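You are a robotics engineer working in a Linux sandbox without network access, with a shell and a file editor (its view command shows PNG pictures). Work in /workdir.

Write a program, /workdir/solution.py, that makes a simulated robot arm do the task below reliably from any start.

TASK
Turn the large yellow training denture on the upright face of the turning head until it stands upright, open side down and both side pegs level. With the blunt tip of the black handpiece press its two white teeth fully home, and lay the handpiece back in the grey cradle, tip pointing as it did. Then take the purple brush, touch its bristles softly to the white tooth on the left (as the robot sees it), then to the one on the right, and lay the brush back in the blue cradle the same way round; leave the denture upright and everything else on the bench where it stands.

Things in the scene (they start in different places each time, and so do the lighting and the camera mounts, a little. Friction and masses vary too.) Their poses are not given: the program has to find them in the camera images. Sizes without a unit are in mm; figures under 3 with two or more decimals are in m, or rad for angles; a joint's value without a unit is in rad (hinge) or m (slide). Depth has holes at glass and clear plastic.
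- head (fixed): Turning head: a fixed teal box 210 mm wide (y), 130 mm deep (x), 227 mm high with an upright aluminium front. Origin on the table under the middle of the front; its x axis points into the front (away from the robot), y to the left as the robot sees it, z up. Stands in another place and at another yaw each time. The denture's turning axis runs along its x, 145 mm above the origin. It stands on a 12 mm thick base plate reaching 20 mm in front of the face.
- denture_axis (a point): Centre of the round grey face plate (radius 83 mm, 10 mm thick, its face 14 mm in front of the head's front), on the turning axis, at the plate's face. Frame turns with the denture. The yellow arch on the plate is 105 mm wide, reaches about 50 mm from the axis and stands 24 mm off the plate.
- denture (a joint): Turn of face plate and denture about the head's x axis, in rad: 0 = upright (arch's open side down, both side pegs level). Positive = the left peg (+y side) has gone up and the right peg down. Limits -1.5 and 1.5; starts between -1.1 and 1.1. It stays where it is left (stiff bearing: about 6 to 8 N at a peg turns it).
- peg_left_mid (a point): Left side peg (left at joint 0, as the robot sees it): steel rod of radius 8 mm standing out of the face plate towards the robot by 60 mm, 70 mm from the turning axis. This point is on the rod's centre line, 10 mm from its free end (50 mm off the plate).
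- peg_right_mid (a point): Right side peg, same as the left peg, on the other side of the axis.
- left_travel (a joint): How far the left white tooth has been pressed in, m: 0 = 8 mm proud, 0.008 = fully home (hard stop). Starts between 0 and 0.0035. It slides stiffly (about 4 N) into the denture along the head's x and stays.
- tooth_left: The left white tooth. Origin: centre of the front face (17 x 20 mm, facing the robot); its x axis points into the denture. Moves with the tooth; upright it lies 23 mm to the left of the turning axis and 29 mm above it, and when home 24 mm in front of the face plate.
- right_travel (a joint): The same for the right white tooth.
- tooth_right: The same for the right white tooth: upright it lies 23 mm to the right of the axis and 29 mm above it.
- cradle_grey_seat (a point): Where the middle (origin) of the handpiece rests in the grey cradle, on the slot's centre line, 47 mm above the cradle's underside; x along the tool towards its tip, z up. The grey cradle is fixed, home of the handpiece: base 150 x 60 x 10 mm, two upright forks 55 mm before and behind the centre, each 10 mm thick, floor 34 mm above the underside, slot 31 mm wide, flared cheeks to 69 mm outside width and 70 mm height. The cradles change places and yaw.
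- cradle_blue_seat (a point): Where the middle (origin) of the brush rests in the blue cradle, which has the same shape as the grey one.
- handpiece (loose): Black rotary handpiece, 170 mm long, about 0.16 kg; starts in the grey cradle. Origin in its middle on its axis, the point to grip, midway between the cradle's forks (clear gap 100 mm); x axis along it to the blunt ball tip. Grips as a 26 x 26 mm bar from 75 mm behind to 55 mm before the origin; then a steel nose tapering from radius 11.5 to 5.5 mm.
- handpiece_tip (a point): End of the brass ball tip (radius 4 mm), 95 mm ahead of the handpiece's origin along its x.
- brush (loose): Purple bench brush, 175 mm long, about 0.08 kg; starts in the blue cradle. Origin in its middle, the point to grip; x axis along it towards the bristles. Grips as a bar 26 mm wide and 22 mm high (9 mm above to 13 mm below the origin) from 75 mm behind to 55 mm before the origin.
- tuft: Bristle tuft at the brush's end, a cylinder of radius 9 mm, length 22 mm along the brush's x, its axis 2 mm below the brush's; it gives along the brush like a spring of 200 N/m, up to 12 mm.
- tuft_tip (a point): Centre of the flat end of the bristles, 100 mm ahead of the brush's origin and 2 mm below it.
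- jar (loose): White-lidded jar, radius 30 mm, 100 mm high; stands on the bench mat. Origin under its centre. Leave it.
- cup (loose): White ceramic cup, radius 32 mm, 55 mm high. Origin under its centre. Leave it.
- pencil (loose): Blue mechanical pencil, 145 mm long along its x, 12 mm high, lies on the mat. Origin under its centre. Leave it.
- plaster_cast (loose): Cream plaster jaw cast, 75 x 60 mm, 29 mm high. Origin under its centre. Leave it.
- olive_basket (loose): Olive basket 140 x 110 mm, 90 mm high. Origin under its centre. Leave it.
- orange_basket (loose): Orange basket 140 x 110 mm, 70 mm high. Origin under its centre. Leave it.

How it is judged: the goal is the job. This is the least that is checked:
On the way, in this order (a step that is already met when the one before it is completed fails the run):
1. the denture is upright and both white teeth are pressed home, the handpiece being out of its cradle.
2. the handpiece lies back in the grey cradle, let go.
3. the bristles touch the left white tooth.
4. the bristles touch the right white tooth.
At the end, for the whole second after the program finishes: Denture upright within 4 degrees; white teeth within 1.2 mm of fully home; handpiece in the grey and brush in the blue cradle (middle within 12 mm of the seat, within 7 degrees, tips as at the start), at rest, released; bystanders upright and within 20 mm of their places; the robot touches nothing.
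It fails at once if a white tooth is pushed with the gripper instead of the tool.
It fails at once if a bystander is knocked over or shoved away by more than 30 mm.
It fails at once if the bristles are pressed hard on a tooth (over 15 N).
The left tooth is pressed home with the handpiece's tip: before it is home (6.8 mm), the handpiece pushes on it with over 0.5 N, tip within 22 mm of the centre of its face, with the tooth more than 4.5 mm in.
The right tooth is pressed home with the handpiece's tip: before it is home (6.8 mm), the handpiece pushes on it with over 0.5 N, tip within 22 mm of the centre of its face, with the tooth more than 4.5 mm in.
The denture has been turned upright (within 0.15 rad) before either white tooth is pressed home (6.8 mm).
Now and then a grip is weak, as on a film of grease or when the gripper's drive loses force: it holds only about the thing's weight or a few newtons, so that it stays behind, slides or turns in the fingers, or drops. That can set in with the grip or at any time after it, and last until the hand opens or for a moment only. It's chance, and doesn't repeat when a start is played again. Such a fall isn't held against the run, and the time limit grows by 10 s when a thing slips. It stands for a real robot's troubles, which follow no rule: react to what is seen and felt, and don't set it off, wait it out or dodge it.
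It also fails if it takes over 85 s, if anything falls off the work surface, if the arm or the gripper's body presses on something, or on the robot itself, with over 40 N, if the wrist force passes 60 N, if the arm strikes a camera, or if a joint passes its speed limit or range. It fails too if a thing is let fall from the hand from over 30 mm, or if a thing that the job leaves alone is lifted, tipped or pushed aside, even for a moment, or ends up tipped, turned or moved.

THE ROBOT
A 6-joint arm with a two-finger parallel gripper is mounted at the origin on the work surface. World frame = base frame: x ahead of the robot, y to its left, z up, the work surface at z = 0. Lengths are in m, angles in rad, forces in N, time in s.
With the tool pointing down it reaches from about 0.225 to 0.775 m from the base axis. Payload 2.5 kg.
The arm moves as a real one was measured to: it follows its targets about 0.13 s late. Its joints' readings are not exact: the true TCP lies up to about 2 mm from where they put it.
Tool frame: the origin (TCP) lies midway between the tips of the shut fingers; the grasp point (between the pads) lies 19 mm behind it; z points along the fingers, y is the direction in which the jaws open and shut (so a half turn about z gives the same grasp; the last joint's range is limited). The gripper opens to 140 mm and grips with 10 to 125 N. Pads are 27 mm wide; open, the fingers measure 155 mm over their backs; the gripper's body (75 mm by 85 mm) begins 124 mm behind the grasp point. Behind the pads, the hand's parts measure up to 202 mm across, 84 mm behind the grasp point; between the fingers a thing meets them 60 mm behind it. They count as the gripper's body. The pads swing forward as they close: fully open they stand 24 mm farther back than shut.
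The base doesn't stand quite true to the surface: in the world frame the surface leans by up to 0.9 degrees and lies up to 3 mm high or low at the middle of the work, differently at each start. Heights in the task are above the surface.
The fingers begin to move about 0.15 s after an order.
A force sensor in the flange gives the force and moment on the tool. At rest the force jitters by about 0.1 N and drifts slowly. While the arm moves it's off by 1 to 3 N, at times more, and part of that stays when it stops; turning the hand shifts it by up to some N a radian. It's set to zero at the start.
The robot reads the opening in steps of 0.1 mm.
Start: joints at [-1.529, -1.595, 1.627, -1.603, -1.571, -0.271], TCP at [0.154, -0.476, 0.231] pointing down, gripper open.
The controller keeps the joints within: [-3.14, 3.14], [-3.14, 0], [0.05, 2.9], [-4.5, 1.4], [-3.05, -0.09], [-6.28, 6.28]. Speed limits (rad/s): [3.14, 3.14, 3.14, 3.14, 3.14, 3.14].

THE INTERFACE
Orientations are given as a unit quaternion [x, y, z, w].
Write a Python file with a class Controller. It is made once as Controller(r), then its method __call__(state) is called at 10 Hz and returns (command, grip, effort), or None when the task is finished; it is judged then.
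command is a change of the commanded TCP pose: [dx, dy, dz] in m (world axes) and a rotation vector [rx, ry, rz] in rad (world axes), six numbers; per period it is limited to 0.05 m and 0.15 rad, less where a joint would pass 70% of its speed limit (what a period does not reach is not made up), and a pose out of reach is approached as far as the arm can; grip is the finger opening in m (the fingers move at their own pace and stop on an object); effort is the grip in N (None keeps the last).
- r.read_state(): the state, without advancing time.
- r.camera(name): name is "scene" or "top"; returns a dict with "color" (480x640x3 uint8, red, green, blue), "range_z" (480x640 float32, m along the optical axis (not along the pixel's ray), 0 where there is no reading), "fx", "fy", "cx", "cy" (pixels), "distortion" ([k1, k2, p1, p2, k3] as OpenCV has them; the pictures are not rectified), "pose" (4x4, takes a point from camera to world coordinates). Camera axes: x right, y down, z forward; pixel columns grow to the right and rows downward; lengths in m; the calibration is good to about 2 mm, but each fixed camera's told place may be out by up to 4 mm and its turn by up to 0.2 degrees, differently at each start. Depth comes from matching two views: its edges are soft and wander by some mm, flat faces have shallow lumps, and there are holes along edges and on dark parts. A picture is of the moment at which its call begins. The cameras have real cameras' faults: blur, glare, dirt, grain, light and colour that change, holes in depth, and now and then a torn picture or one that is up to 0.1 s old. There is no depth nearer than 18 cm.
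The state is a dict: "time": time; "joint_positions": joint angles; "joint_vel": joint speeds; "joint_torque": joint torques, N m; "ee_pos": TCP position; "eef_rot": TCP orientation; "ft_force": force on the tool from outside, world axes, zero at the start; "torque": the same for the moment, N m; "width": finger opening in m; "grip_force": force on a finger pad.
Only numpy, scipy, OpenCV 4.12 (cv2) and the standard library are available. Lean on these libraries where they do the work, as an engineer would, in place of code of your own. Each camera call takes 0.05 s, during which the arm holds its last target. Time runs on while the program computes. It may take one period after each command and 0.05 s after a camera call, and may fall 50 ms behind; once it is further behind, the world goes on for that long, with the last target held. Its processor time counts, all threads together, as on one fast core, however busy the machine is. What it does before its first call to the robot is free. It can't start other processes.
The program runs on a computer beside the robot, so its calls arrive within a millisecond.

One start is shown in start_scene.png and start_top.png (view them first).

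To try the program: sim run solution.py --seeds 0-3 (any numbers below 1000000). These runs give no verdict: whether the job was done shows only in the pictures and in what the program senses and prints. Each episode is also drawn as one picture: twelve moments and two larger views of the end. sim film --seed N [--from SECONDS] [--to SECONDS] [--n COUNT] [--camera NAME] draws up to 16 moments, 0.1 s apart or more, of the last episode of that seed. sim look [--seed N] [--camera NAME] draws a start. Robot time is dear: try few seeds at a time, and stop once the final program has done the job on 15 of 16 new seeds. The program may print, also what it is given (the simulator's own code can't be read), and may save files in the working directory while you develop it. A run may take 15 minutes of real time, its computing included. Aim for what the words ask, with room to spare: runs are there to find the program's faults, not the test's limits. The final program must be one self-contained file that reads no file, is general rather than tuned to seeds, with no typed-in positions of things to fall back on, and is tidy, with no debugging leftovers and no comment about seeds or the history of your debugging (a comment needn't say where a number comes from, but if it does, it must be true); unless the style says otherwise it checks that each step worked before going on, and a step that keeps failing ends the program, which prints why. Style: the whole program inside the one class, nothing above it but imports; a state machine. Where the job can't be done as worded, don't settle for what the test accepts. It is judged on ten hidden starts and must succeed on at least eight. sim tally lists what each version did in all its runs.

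View /workdir/start_scene.png

View /workdir/start_top.png

```bash
cd /workdir; ls -la; sim --help; sim run --help; sim film --help; sim look --help; nproc; python3 -c "import matplotlib; print(1)"
```

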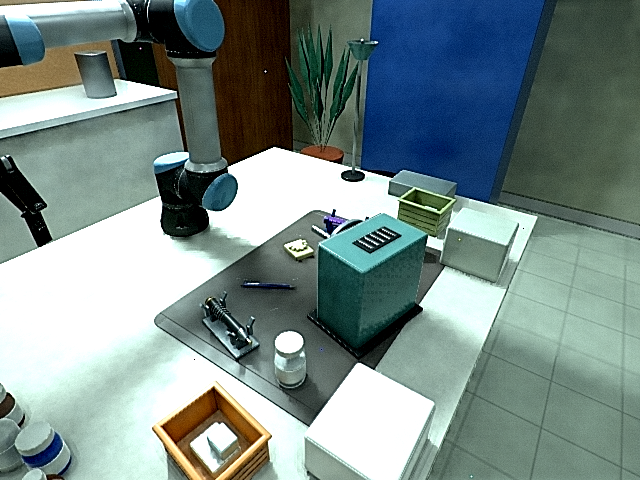

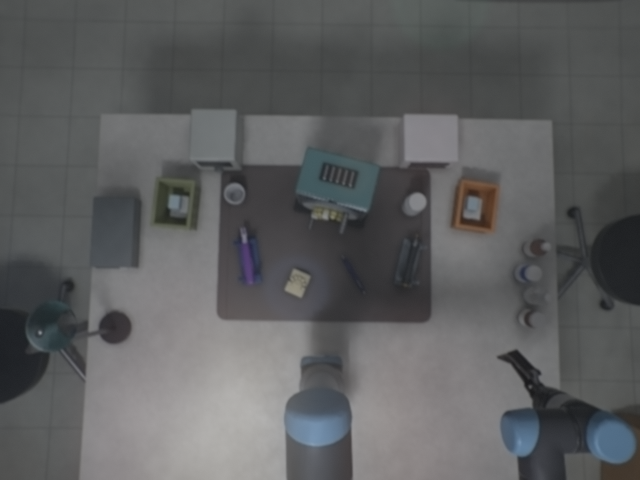

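```text
total 764
drwxr-xr-x  3 agent agent   4096 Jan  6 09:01 .
drwxr-xr-x 23 root  root    4096 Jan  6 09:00 ..
drwxr-xr-x  2 agent agent   4096 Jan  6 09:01 pics
-rw-r--r--  1 agent agent 503265 Jan  1  1970 start_scene.png
-rw-r--r--  1 agent agent 262257 Jan  1  1970 start_top.png
usage: sim [-h] {run,look,film,tally} ...

positional arguments:
  {run,look,film,tally}

options:
  -h, --help            show this help message and exit
usage: sim run [-h] [--seeds SEEDS] [--film] program

positional arguments:
  program

options:
  -h, --help     show this help message and exit
  --seeds SEEDS
  --film
usage: sim film [-h] [--seed SEED] [--from START] [--to STOP] [--n N]
                [--camera CAMERA]

options:
  -h, --help       show this help message and exit
  --seed SEED
  --from START
  --to STOP
  --n N
  --camera CAMERA
usage: sim look [-h] [--seed SEED] [--camera CAMERA]

options:
  -h, --help       show this help message and exit
  --seed SEED
  --camera CAMERA
4
Traceback (most recent call last):
  File "<string>", line 1, in <module>
    import matplotlib; print(1)
    ^^^^^^^^^^^^^^^^^
ModuleNotFoundError: No module named 'matplotlib'
```

```bash
cd /workdir; mkdir -p data; cat > cap.py <<'E'
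import numpy as np, pickle, os, time
class Controller:
    def __init__(s,r):
        s.r=r
    def __call__(s,st):
        d={'state':st,'top':[s.r.camera('top') for _ in range(6)],'scene':[s.r.camera('scene') for _ in range(6)]}
        n=len(os.listdir('/workdir/data'))
        pickle.dump(d,open('/workdir/data/%d_%d.pkl'%(n,os.getpid()),'wb'))
        print(n,os.getpid(),st)
        for k in('top','scene'):
            print({a:b for a,b in d[k][0].items() if a not in('color','range_z')})
        return None
E
time sim run cap.py --seeds 0-1; ls data pics; sim tally
```

```text
seed 0: ran (1.9 s)
  peaks (forces smoothed over 0.04 s; joint_speed as a share of its limit): {'wrist_N': 0.03, 'joint_speed': 0.0}
  printed:
    0 866 {'time': 0.0, 'joint_positions': array([-1.529304, -1.5945  ,  1.627212, -1.6035  , -1.5708  , -0.27132 ]), 'joint_vel': array([ 0.00097439, -0.00028799, -0.00116321, -0.00061095, -0.00117365,
           -0.00018731]), 'joint_torque': array([-1.09569976e-01, -2.22444791e+01, -2.37171786e+01, -2.67327360e+00,
           -5.18742036e-03,  1.06314553e-02]), 'ee_pos': array([ 0.15386512, -0.47574138,  0.23119296]), 'eef_rot': array([ 8.08620956e-01, -5.88329967e-01, -4.02600803e-06, -2.12090702e-06]), 'ft_force': array([0., 0., 0.]), 'torque': array([-3.89479293e-05, -5.48009808e-04,  3.31496832e-04]), 'grip_force': 0.0, 'width': 0.14006}
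    {'fx': 423.28, 'fy': 423.28, 'cx': 319.5, 'cy': 239.5, 'distortion': array([-0.05,  0.06,  0.  ,  0.  ,  0.  ]), 'pose': array([[-0.00592272, -0.99477204,  0.10194853,  0.41741923],
           [-0.99996205,  0.00654314,  0.00575234, -0.01808366],
           [-0.00638933, -0.10191059, -0.99477304,  1.34109013],
           [ 0.        ,  0.        ,  0.        ,  1.        ]])}
    {'fx': 386.82, 'fy': 386.19, 'cx': 320.83, 'cy': 240.46, 'distortion': array([0., 0., 0., 0., 0.]), 'pose': array([[ 0.83976578,  0.31621807, -0.44136103,  0.95728025],
           [ 0.54292327, -0.48117592,  0.68826162, -0.66092928],
           [ 0.00526846, -0.81760373, -0.57575722,  0.6733703 ],
           [ 0.        ,  0.        ,  0.        ,  1.        ]])}
seed 1: ran (1.9 s)
  peaks (forces smoothed over 0.04 s; joint_speed as a share of its limit): {'wrist_N': 0.02, 'joint_speed': 0.0}
  printed:
    1 867 {'time': 0.0, 'joint_positions': array([-1.529304, -1.5945  ,  1.6272  , -1.603512, -1.5708  , -0.271296]), 'joint_vel': array([-0.00014285,  0.00030507, -0.00086526,  0.00029663,  0.0015439 ,
            0.00134484]), 'joint_torque': array([  0.3220643 , -22.65145685, -23.68019112,  -2.65234009,
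             0.04798816,   0.02473567]), 'ee_pos': array([ 0.15386547, -0.47574977,  0.23120006]), 'eef_rot': array([ 8.08613896e-01, -5.88339670e-01,  3.43046583e-06,  7.28130158e-06]), 'ft_force': array([0., 0., 0.]), 'torque': array([0.00635175, 0.00423425, 0.00239341]), 'grip_force': 0.0, 'width': 0.14006}
    {'fx': 423.28, 'fy': 423.28, 'cx': 319.5, 'cy': 239.5, 'distortion': array([-0.05,  0.06,  0.  ,  0.  ,  0.  ]), 'pose': array([[-2.01670185e-02, -9.94941525e-01,  9.84106378e-02,
             4.18961389e-01],
           [-9.99796276e-01,  2.01513072e-02, -1.15371352e-03,
             4.05099471e-03],
           [-8.35225503e-04, -9.84138562e-02, -9.95145223e-01,
             1.36256636e+00],
           [ 0.00000000e+00,  0.00000000e+00,  0.00000000e+00,
             1.00000000e+00]])}
    {'fx': 386.82, 'fy': 386.19, 'cx': 320.83, 'cy': 240.46, 'distortion': array([0., 0., 0., 0., 0.]), 'pose': array([[ 0.84676613,  0.28383632, -0.44991561,  0.96693873],
           [ 0.53195052, -0.45810131,  0.71215998, -0.67675938],
           [-0.00397006, -0.84236579, -0.53889156,  0.63496292],
           [ 0.        ,  0.        ,  0.        ,  1.        ]])}
2 run
data:
0_866.pkl
1_867.pkl

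pics:
version 1, cap.py: 2 runs, on seeds 0-1; peak wrist force 0 N, highest fall 0 mm, largest shift of a thing to be left alone 0 mm
The program as it stands hasn't run.

real	0m6.866s
user	0m0.021s
sys	0m0.004s
```

```bash
cd /workdir; sim run cap.py --seeds 2-11 | grep -E "^seed|ran"; ls data; cat > v.py <<'E'
import numpy as np,pickle,glob,cv2
F=sorted(glob.glob('data/*.pkl'),key=lambda f:int(f.split('/')[1].split('_')[0]))
D=[pickle.load(open(f,'rb')) for f in F]
def cloud(c,z=None):
    z=c['range_z'] if z is None else z
    K=np.array([[c['fx'],0,c['cx']],[0,c['fy'],c['cy']],[0,0,1]])
    u,v=np.meshgrid(np.arange(640.),np.arange(480.))
    n=cv2.undistortPoints(np.stack([u,v],-1).reshape(-1,1,2),K,c['distortion']).reshape(480,640,2)
    p=np.dstack([n*z[...,None],z])
    return p@c['pose'][:3,:3].T+c['pose'][:3,3]
if __name__=='__main__':
    t=[];s=[]
    for d in D:
        t.append(cv2.resize(np.mean([c['color'] for c in d['top']],0).astype(np.uint8)[120:340,190:460,::-1],None,fx=2,fy=2,interpolation=cv2.INTER_CUBIC))
        s.append(d['scene'][0]['color'][130:450,100:530,::-1])
    cv2.imwrite('t.png',np.vstack([np.hstack(t[i:i+3]) for i in range(0,12,3)]))
    cv2.imwrite('s.png',np.vstack([np.hstack(s[i:i+4]) for i in range(0,12,4)]))
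E
python3 v.py
```

View /workdir/t.png

View /workdir/s.png

```text
seed 2: ran (1.9 s)
seed 3: ran (1.9 s)
seed 4: ran (1.9 s)
seed 5: ran (1.9 s)
seed 6: ran (1.9 s)
seed 7: ran (1.9 s)
seed 8: ran (1.9 s)
seed 9: ran (1.9 s)
seed 10: ran (1.9 s)
seed 11: ran (1.9 s)
0_866.pkl
10_7320.pkl
11_7323.pkl
1_867.pkl
2_2138.pkl
3_2137.pkl
4_2143.pkl
5_2139.pkl
6_4683.pkl
7_4680.pkl
8_4677.pkl
9_4686.pkl
```

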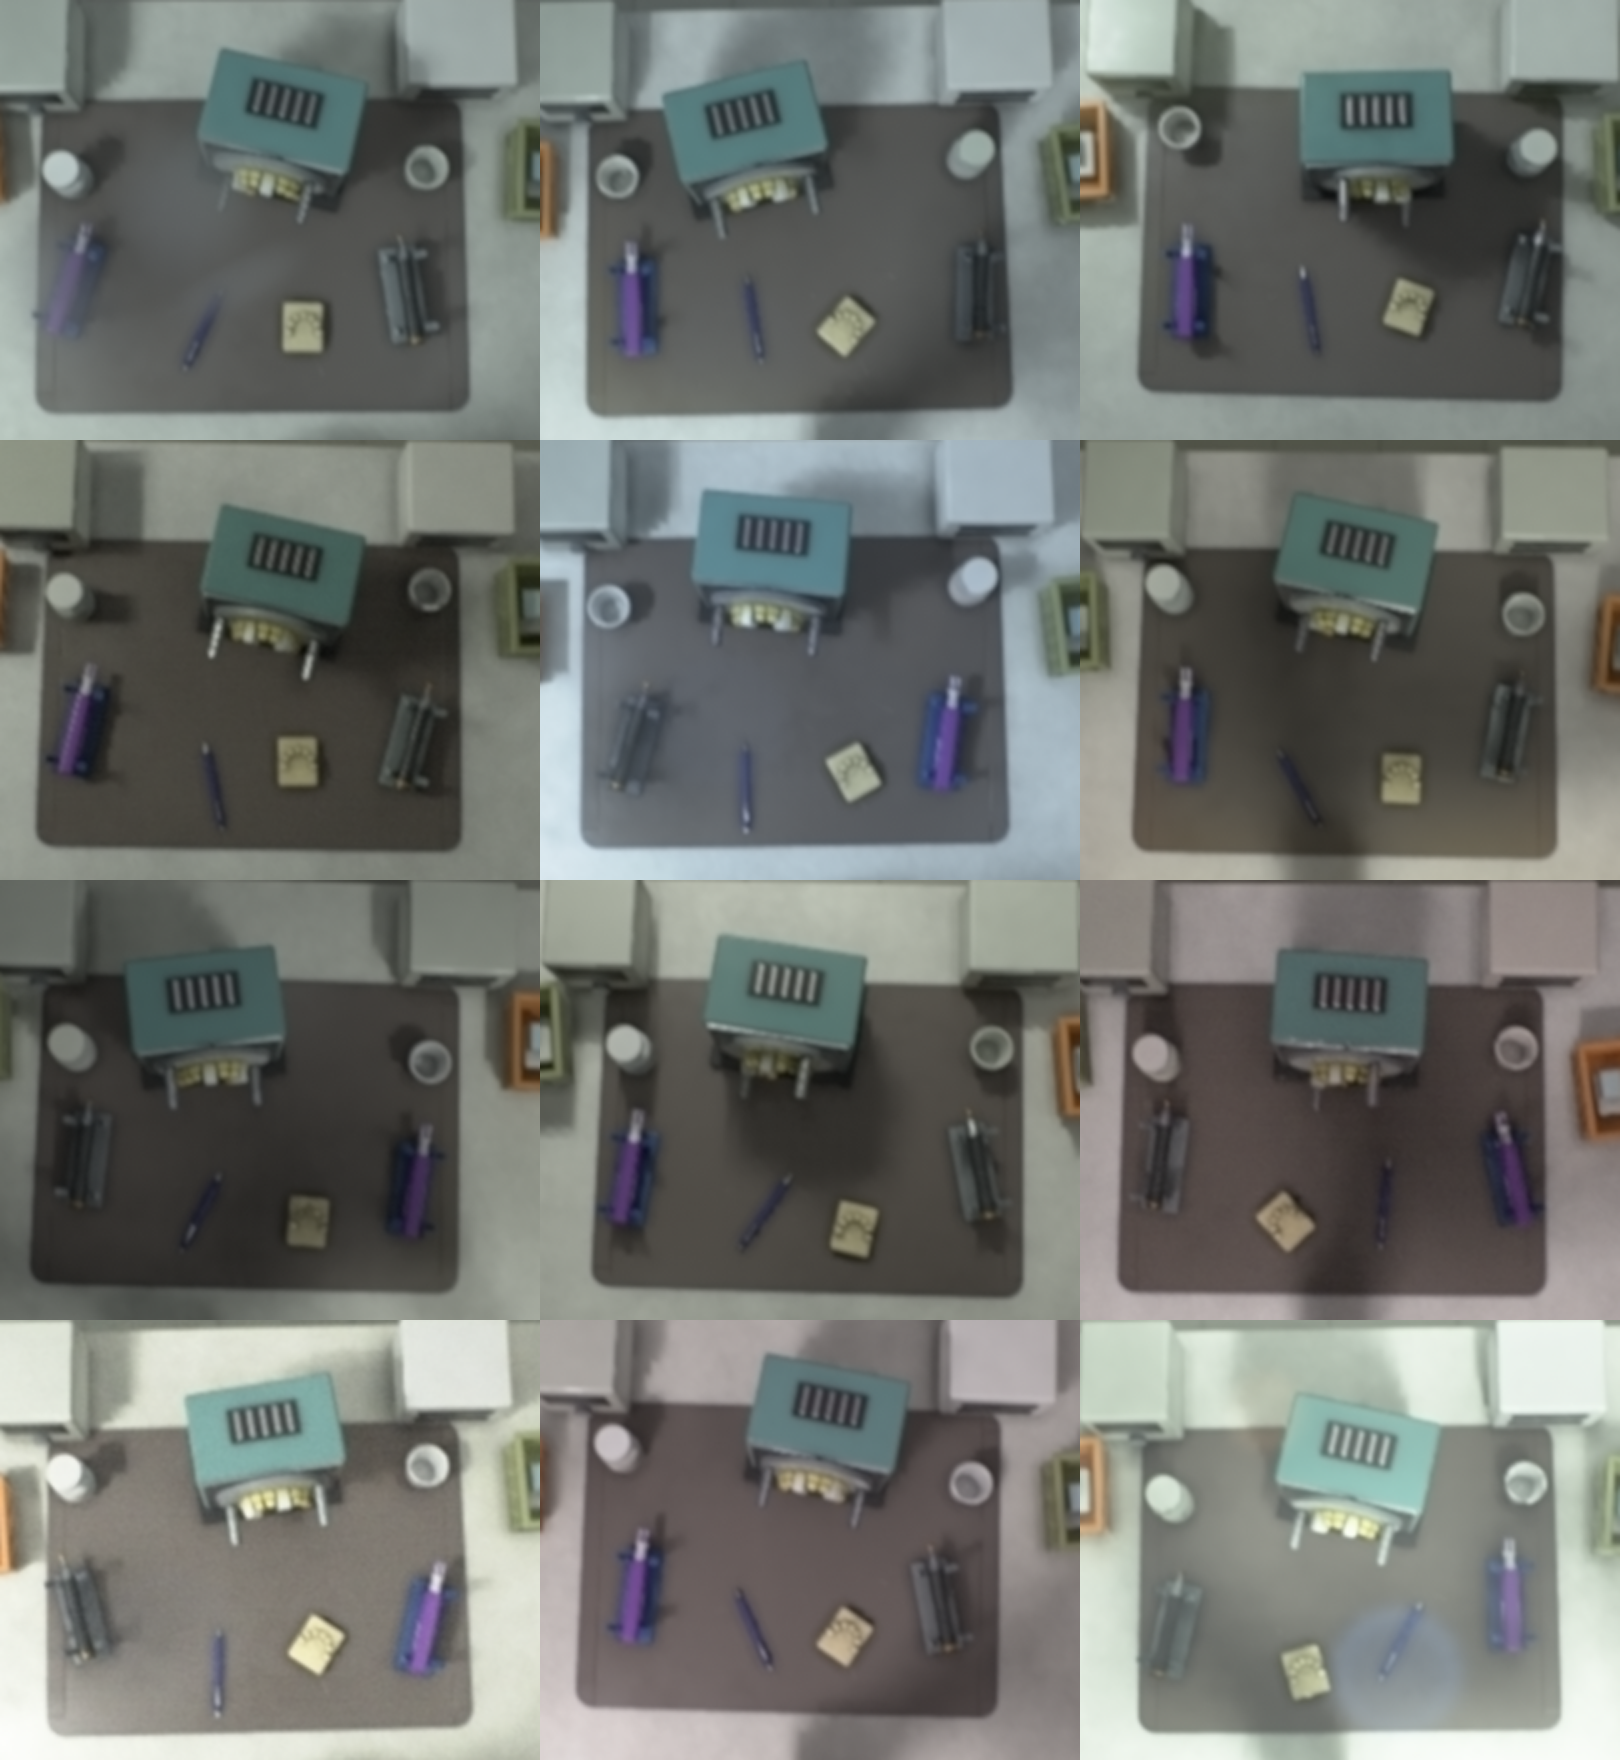

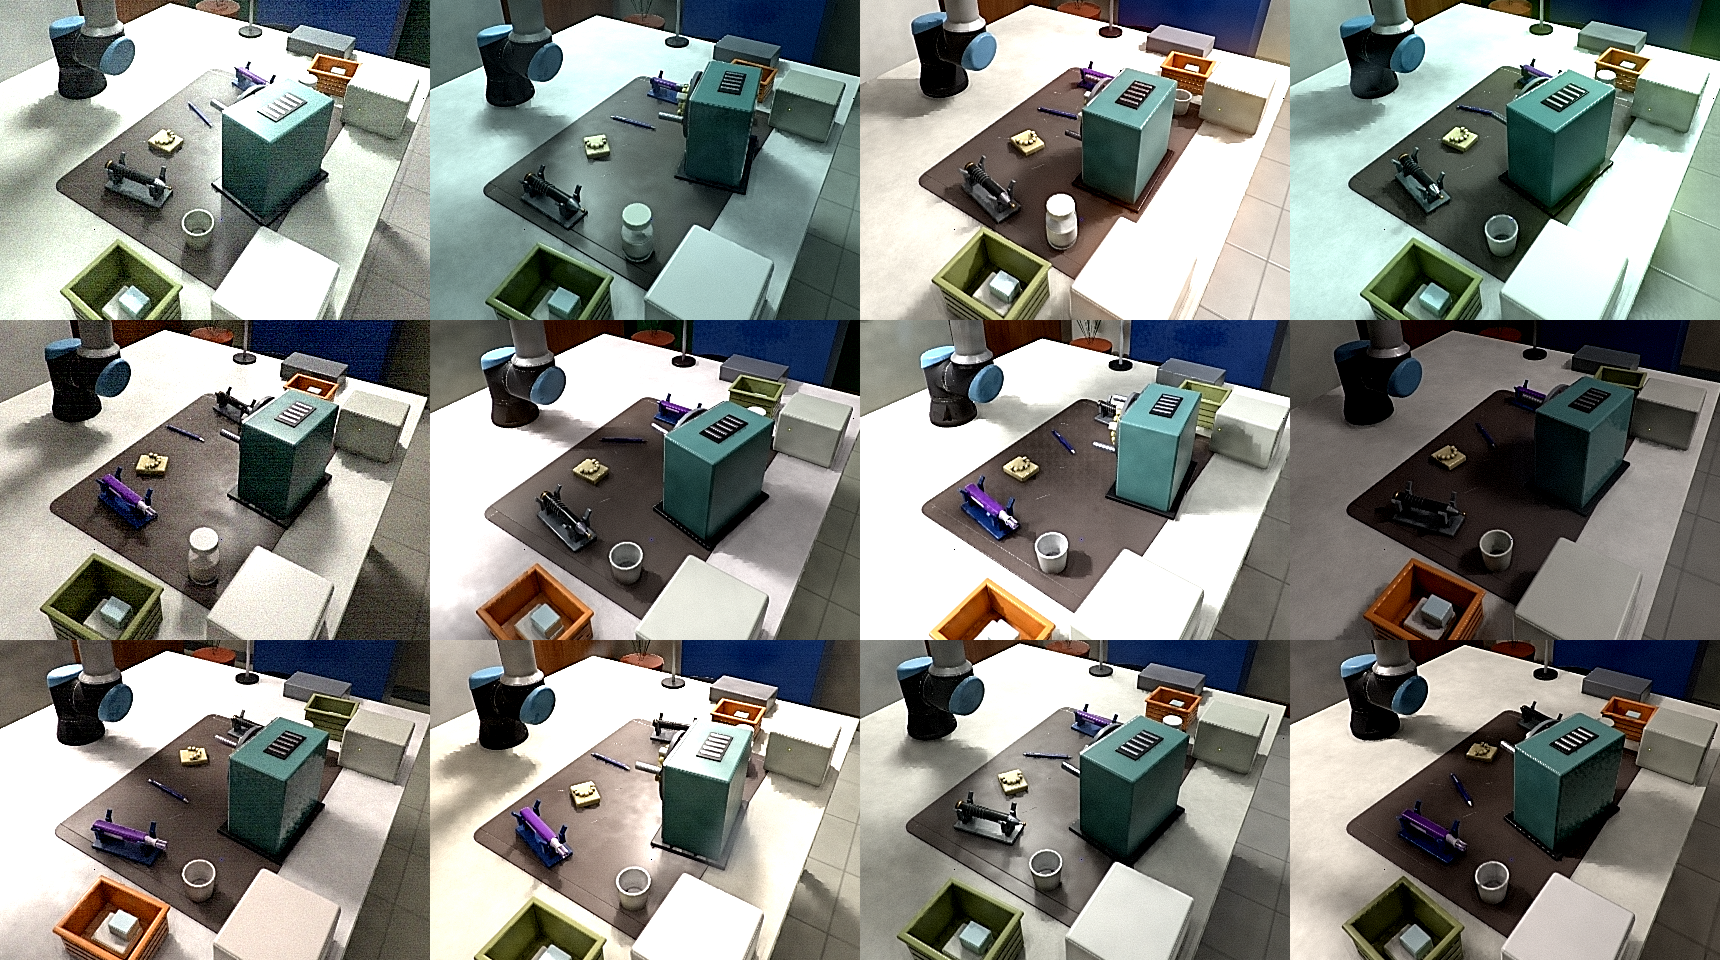

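```bash
cd /workdir; cat > v2.py <<'E'
from v import *
import warnings; warnings.simplefilter('ignore')
t=[];h=[]
for d in D:
    Z=np.array([c['range_z'] for c in d['top']]);Z[Z==0]=np.nan
    z=np.nanmedian(Z,0)
    P=cloud(d['top'][0],z)
    def col(P,lo,hi):
        im=cv2.applyColorMap(np.clip(np.nan_to_num((P[...,2]-lo)/(hi-lo))*255,0,255).astype(np.uint8),cv2.COLORMAP_TURBO);im[~np.isfinite(P[...,2])]=255;return im
    t.append(cv2.resize(col(P,-.01,.25)[120:340,190:460],None,fx=2,fy=2,interpolation=cv2.INTER_NEAREST))
    print(np.nanmedian(np.nanstd(Z,0)[230:310,260:400]), np.nanmedian(P[230:310,260:400,2]))
cv2.imwrite('t.png',np.vstack([np.hstack(t[i:i+3]) for i in range(0,12,3)]))
d=D[0]
rows=[]
for k in (0,1,7):
  d=D[k];r=[]
  for c in d['top'][:3]:
    z=c['range_z'].copy();z[z==0]=np.nan
    r.append(cv2.resize(col(cloud(c,z),-.01,.25)[120:340,190:460],None,fx=2,fy=2,interpolation=cv2.INTER_NEAREST))
  rows.append(np.hstack(r))
cv2.imwrite('s.png',np.vstack(rows))
E
python3 v2.py
```

View /workdir/t.png

View /workdir/s.png

```text
0.0025599077 0.009297058899862543
0.0026635614 -0.001099161045018393
0.0026186632 0.002473922744729906
0.0026179198 0.0060597357567501176
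0.0026494712 -0.002011639019387834
0.0026597835 0.0010277665860976004
0.0026552314 0.0010415240115881907
0.002563431 0.0021903109182106473
0.002586466 0.007221412872738253
0.0026492306 0.0022698225949056017
0.0026601288 0.013677286032704683
0.0026812921 -0.0034314888389290754
```

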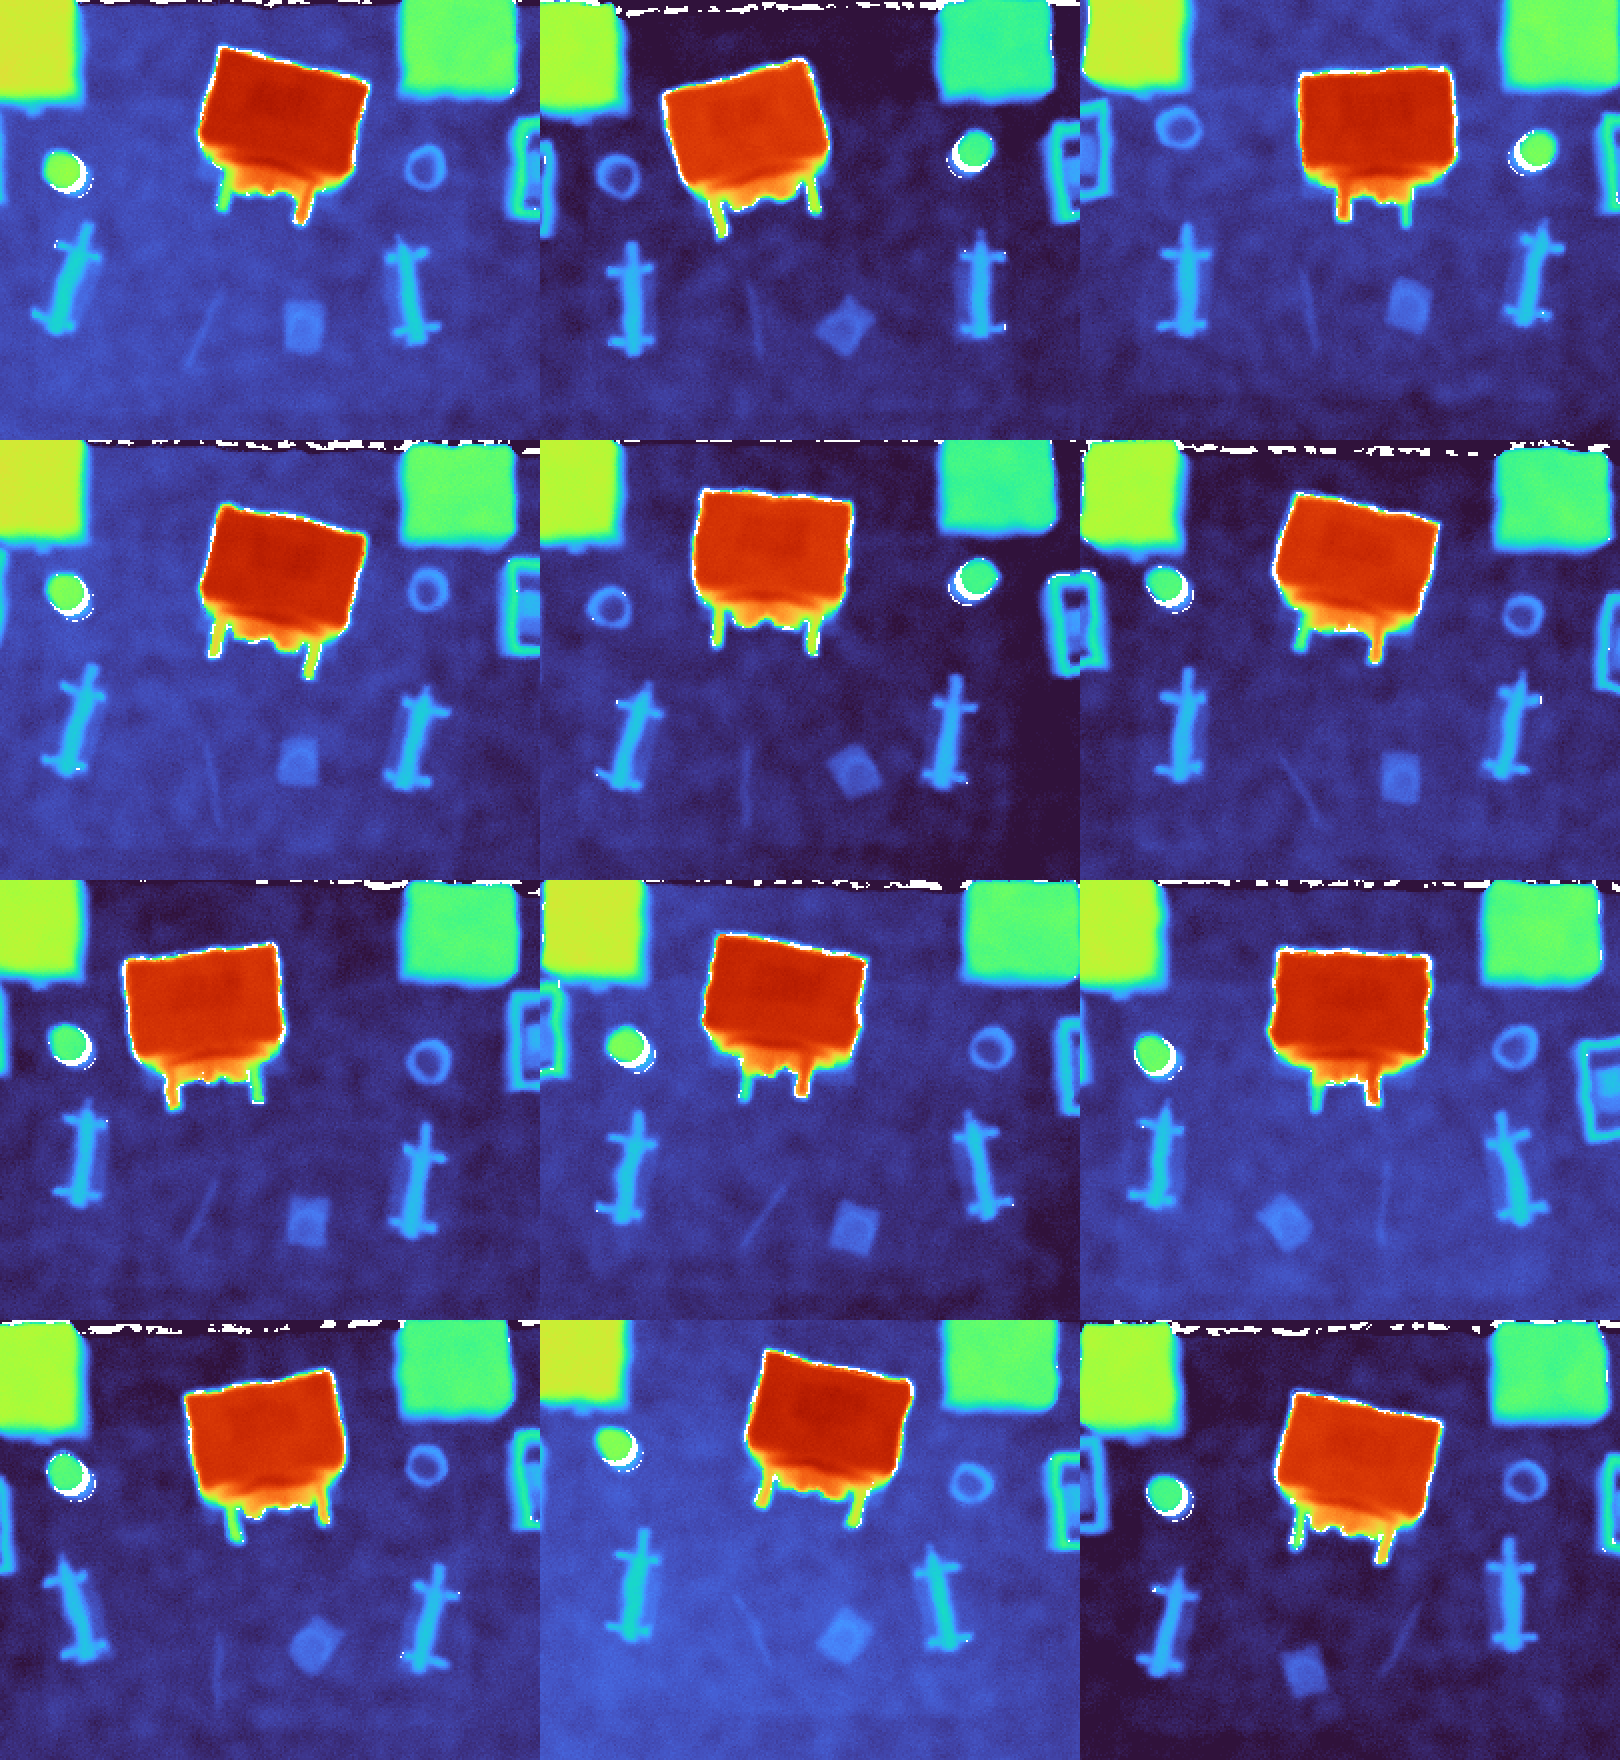

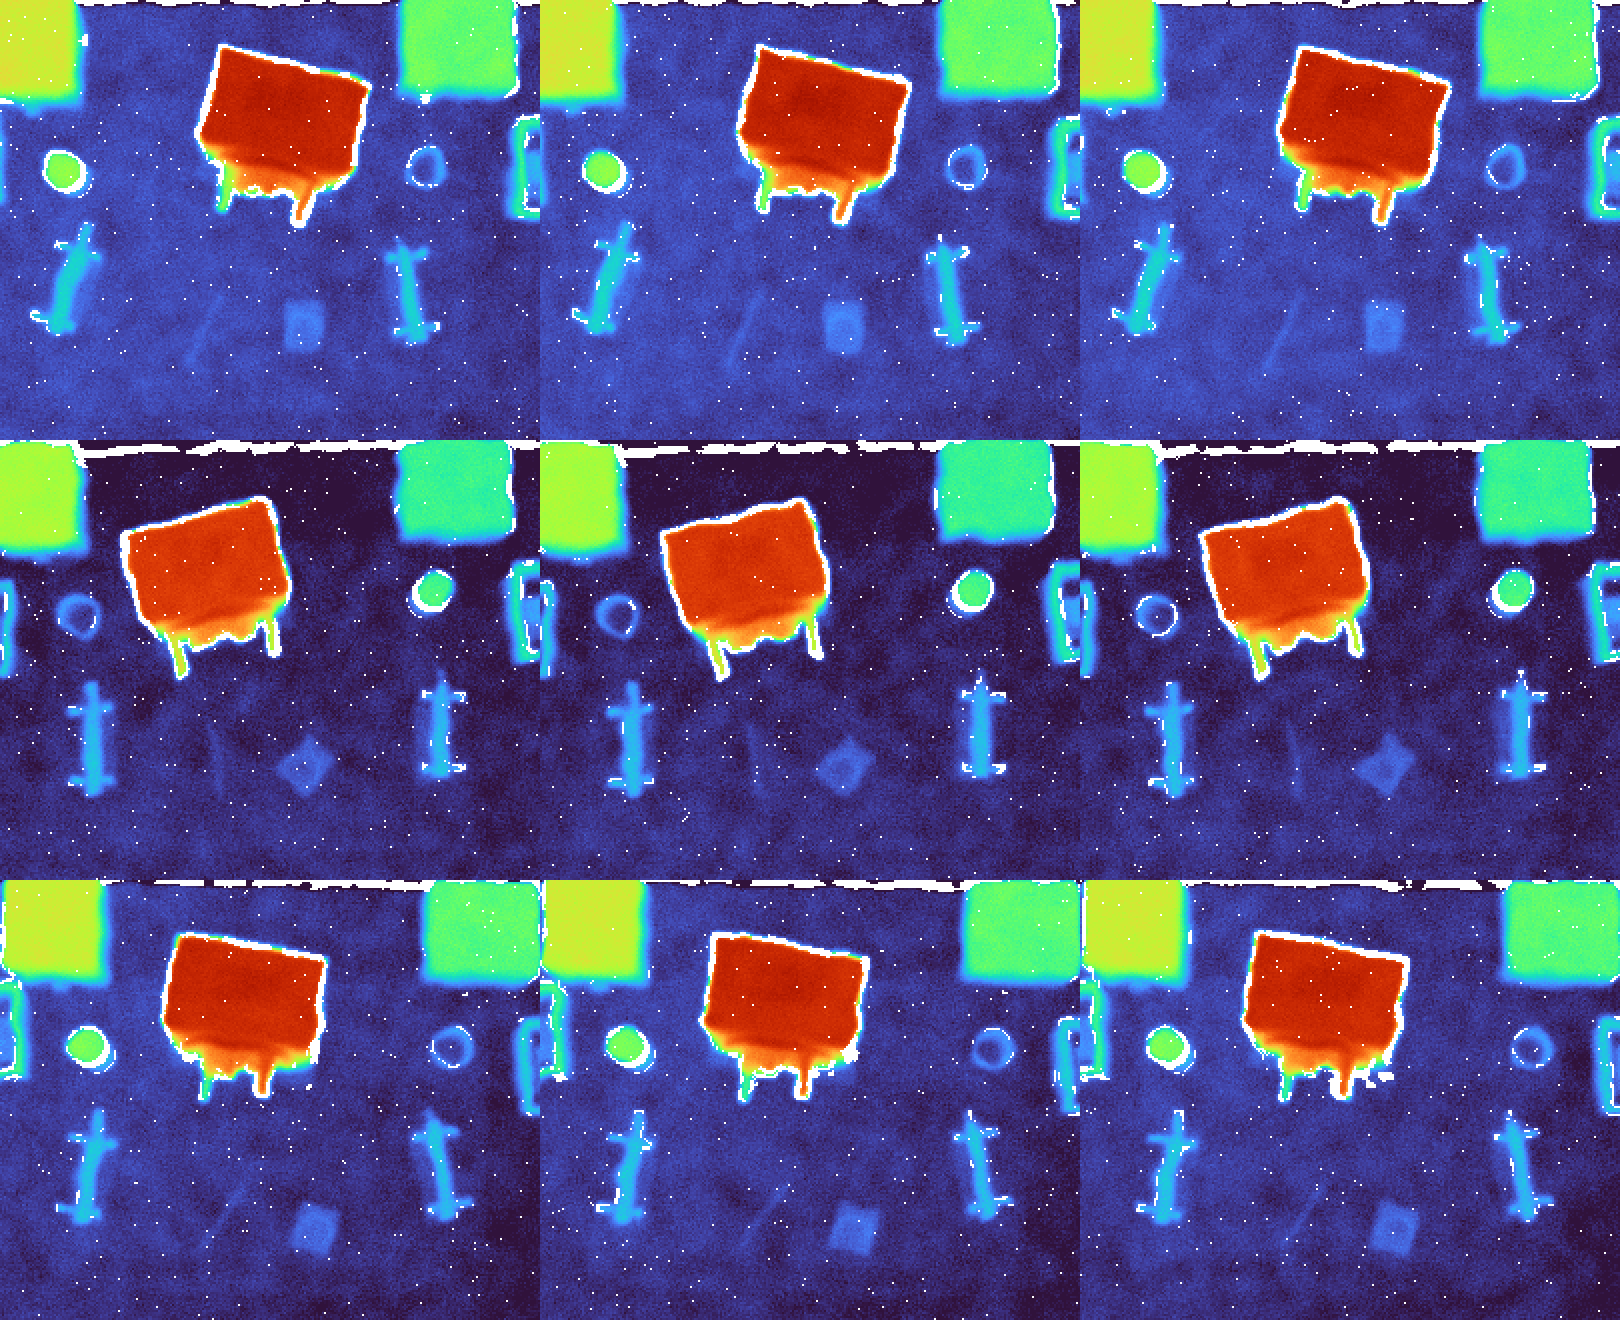

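```bash
cd /workdir; cat > per.py <<'E'
from v import *
from scipy import ndimage,optimize
import warnings,time; warnings.simplefilter('ignore')
def proj(c,P):
    q=(P-c['pose'][:3,3])@c['pose'][:3,:3]; n=q[...,:2]/q[...,2:]; r2=(n**2).sum(-1,keepdims=True); k=c['distortion']
    return (n*(1+k[0]*r2+k[1]*r2**2+k[4]*r2**3)*[c['fx'],c['fy']]+[c['cx'],c['cy']]).astype(np.float32)
def rect(c,img,p,yaw,xs,ys):
    X,Y=np.meshgrid(xs,ys,indexing='ij')
    P=np.stack([p[0]+X*np.cos(yaw)-Y*np.sin(yaw),p[1]+X*np.sin(yaw)+Y*np.cos(yaw),X*0+p[2]],-1)
    return cv2.remap(img,proj(c,P),None,cv2.INTER_CUBIC)
if __name__=='__main__':
  T=[];H=[]
  for d in D:
    Z=np.array([c['range_z'] for c in d['top']]);Z[Z==0]=np.nan
    c=d['top'][0];P=cloud(c,np.nanmedian(Z,0));col=np.median([c['color'] for c in d['top']],0).astype(np.float32)
    m=(P[...,0]>.3)&(P[...,0]<.8)&(abs(P[...,1])<.4)&(abs(P[...,2])<.03);Q=P[m];w=np.ones(len(Q),bool)
    for i in range(5):
        A=np.c_[Q[:,:2]-[.52,0],np.ones(len(Q))];pl=np.linalg.lstsq(A[w],Q[w,2],rcond=None)[0];w=abs(A@pl-Q[:,2])<.005
    Z2=np.array([c['range_z'] for c in d['scene']]);Z2[Z2==0]=np.nan
    P2=cloud(d['scene'][0],np.nanmedian(Z2,0));m=(P2[...,0]>.3)&(P2[...,0]<.8)&(abs(P2[...,1])<.4)&(abs(P2[...,2])<.03);Q=P2[m];w=np.ones(len(Q),bool)
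    for i in range(5):
        A=np.c_[Q[:,:2]-[.52,0],np.ones(len(Q))];pl2=np.linalg.lstsq(A[w],Q[w,2],rcond=None)[0];w=abs(A@pl2-Q[:,2])<.005
    print((pl*1000).round(1),(pl2*1000).round(1))
    h=P[...,2]-((P[...,:2]-[.52,0])@pl[:2]+pl[2])
    n,l,s,_=cv2.connectedComponentsWithStats(((h>.035)&(P[...,0]>.3)&(P[...,0]<.6)&(abs(P[...,1])<.36)&(h<.09)).astype(np.uint8))
    t=[]
    for i in np.argsort(-s[1:,4])[:2]+1:
        q=P[l==i];ce=q.mean(0);v=np.linalg.svd(q[:,:2]-ce[:2],full_matrices=False)[2][0];v*=np.sign(v[0])
        im=rect(c,col,[ce[0],ce[1],.055],np.arctan2(v[1],v[0]),np.arange(.12,-.12,-.0008),np.arange(.06,-.06,-.0008))
        t.append(np.clip(im*90/np.median(im),0,255)[...,::-1])
    T.append(np.hstack(t))
    q=P[(h>.21)&(h<.25)&(P[...,0]>.45)&(abs(P[...,1])<.3)];ce=q.mean(0);v=np.linalg.svd(q[:,:2]-ce[:2],full_matrices=False)[2][1];v*=np.sign(v[0])
    H.append(np.clip(rect(c,col,[ce[0],ce[1],.227],np.arctan2(v[1],v[0]),np.arange(.09,-.17,-.0007),np.arange(.14,-.14,-.0007)),0,255)[...,::-1])
    print('   head',ce.round(3),np.arctan2(v[1],v[0]))
  cv2.imwrite('t.png',np.vstack([np.hstack(T[i:i+4]) for i in range(0,12,4)]))
  cv2.imwrite('s.png',np.vstack([np.hstack(H[i:i+4]) for i in range(0,12,4)]))
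E
python3 per.py
```

View /workdir/t.png

View /workdir/s.png

```text
[-1.5  9.6  8.3] [-4.  13.6  7.8]
   head [ 0.7   -0.043  0.226] -0.27910265642074195
[-14.1   4.4  -2.5] [-11.9   3.7   0.8]
   head [0.691 0.073 0.214] 0.19193555415751526
[14.4  1.7  3.1] [14.3  5.4 -5.7]
   head [ 0.674 -0.034  0.224] 0.05400762110352513
[ 4.4 10.6  5.7] [ 3.1 16.4  3.2]
   head [ 0.687 -0.037  0.224] -0.1540411909647938
[-0.6 13.7 -2.5] [-1.  17.1  1.2]
   head [0.705 0.029 0.217] -0.07234939052035981
[-12.   -2.9  -0.4] [-11.    2.9  11.5]
   head [ 0.709 -0.012  0.217] -0.20562826098602327
[-5.5  0.3 -0.1] [-2.7 -0.6  0.5]
   head [0.688 0.066 0.218] 0.16823499353304527
[ 9.  10.7  2.2] [ 5.  15.9  3. ]
   head [0.694 0.037 0.223] -0.15623884873923266
[-10.9  -0.9   5.9] [-10.8   5.    8. ]
   head [ 0.697 -0.026  0.223] -0.016703486160769308
[-10.1  -5.7   1. ] [-8.3  1.5  6.1]
   head [ 0.715 -0.016  0.218] 0.1535724937465041
[-13.1   7.3  11.5] [-7.6 11.3  1.8]
   head [ 0.712 -0.049  0.226] -0.1712212761563137
[ 3.1 -5.2 -4.2] [ 2.7 -2.9  1.3]
   head [ 0.673 -0.015  0.216] -0.22928098395120117
[ WARN:0@2.978] global loadsave.cpp:1063 imwrite_ Unsupported depth image for selected encoder is fallbacked to CV_8U.
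```

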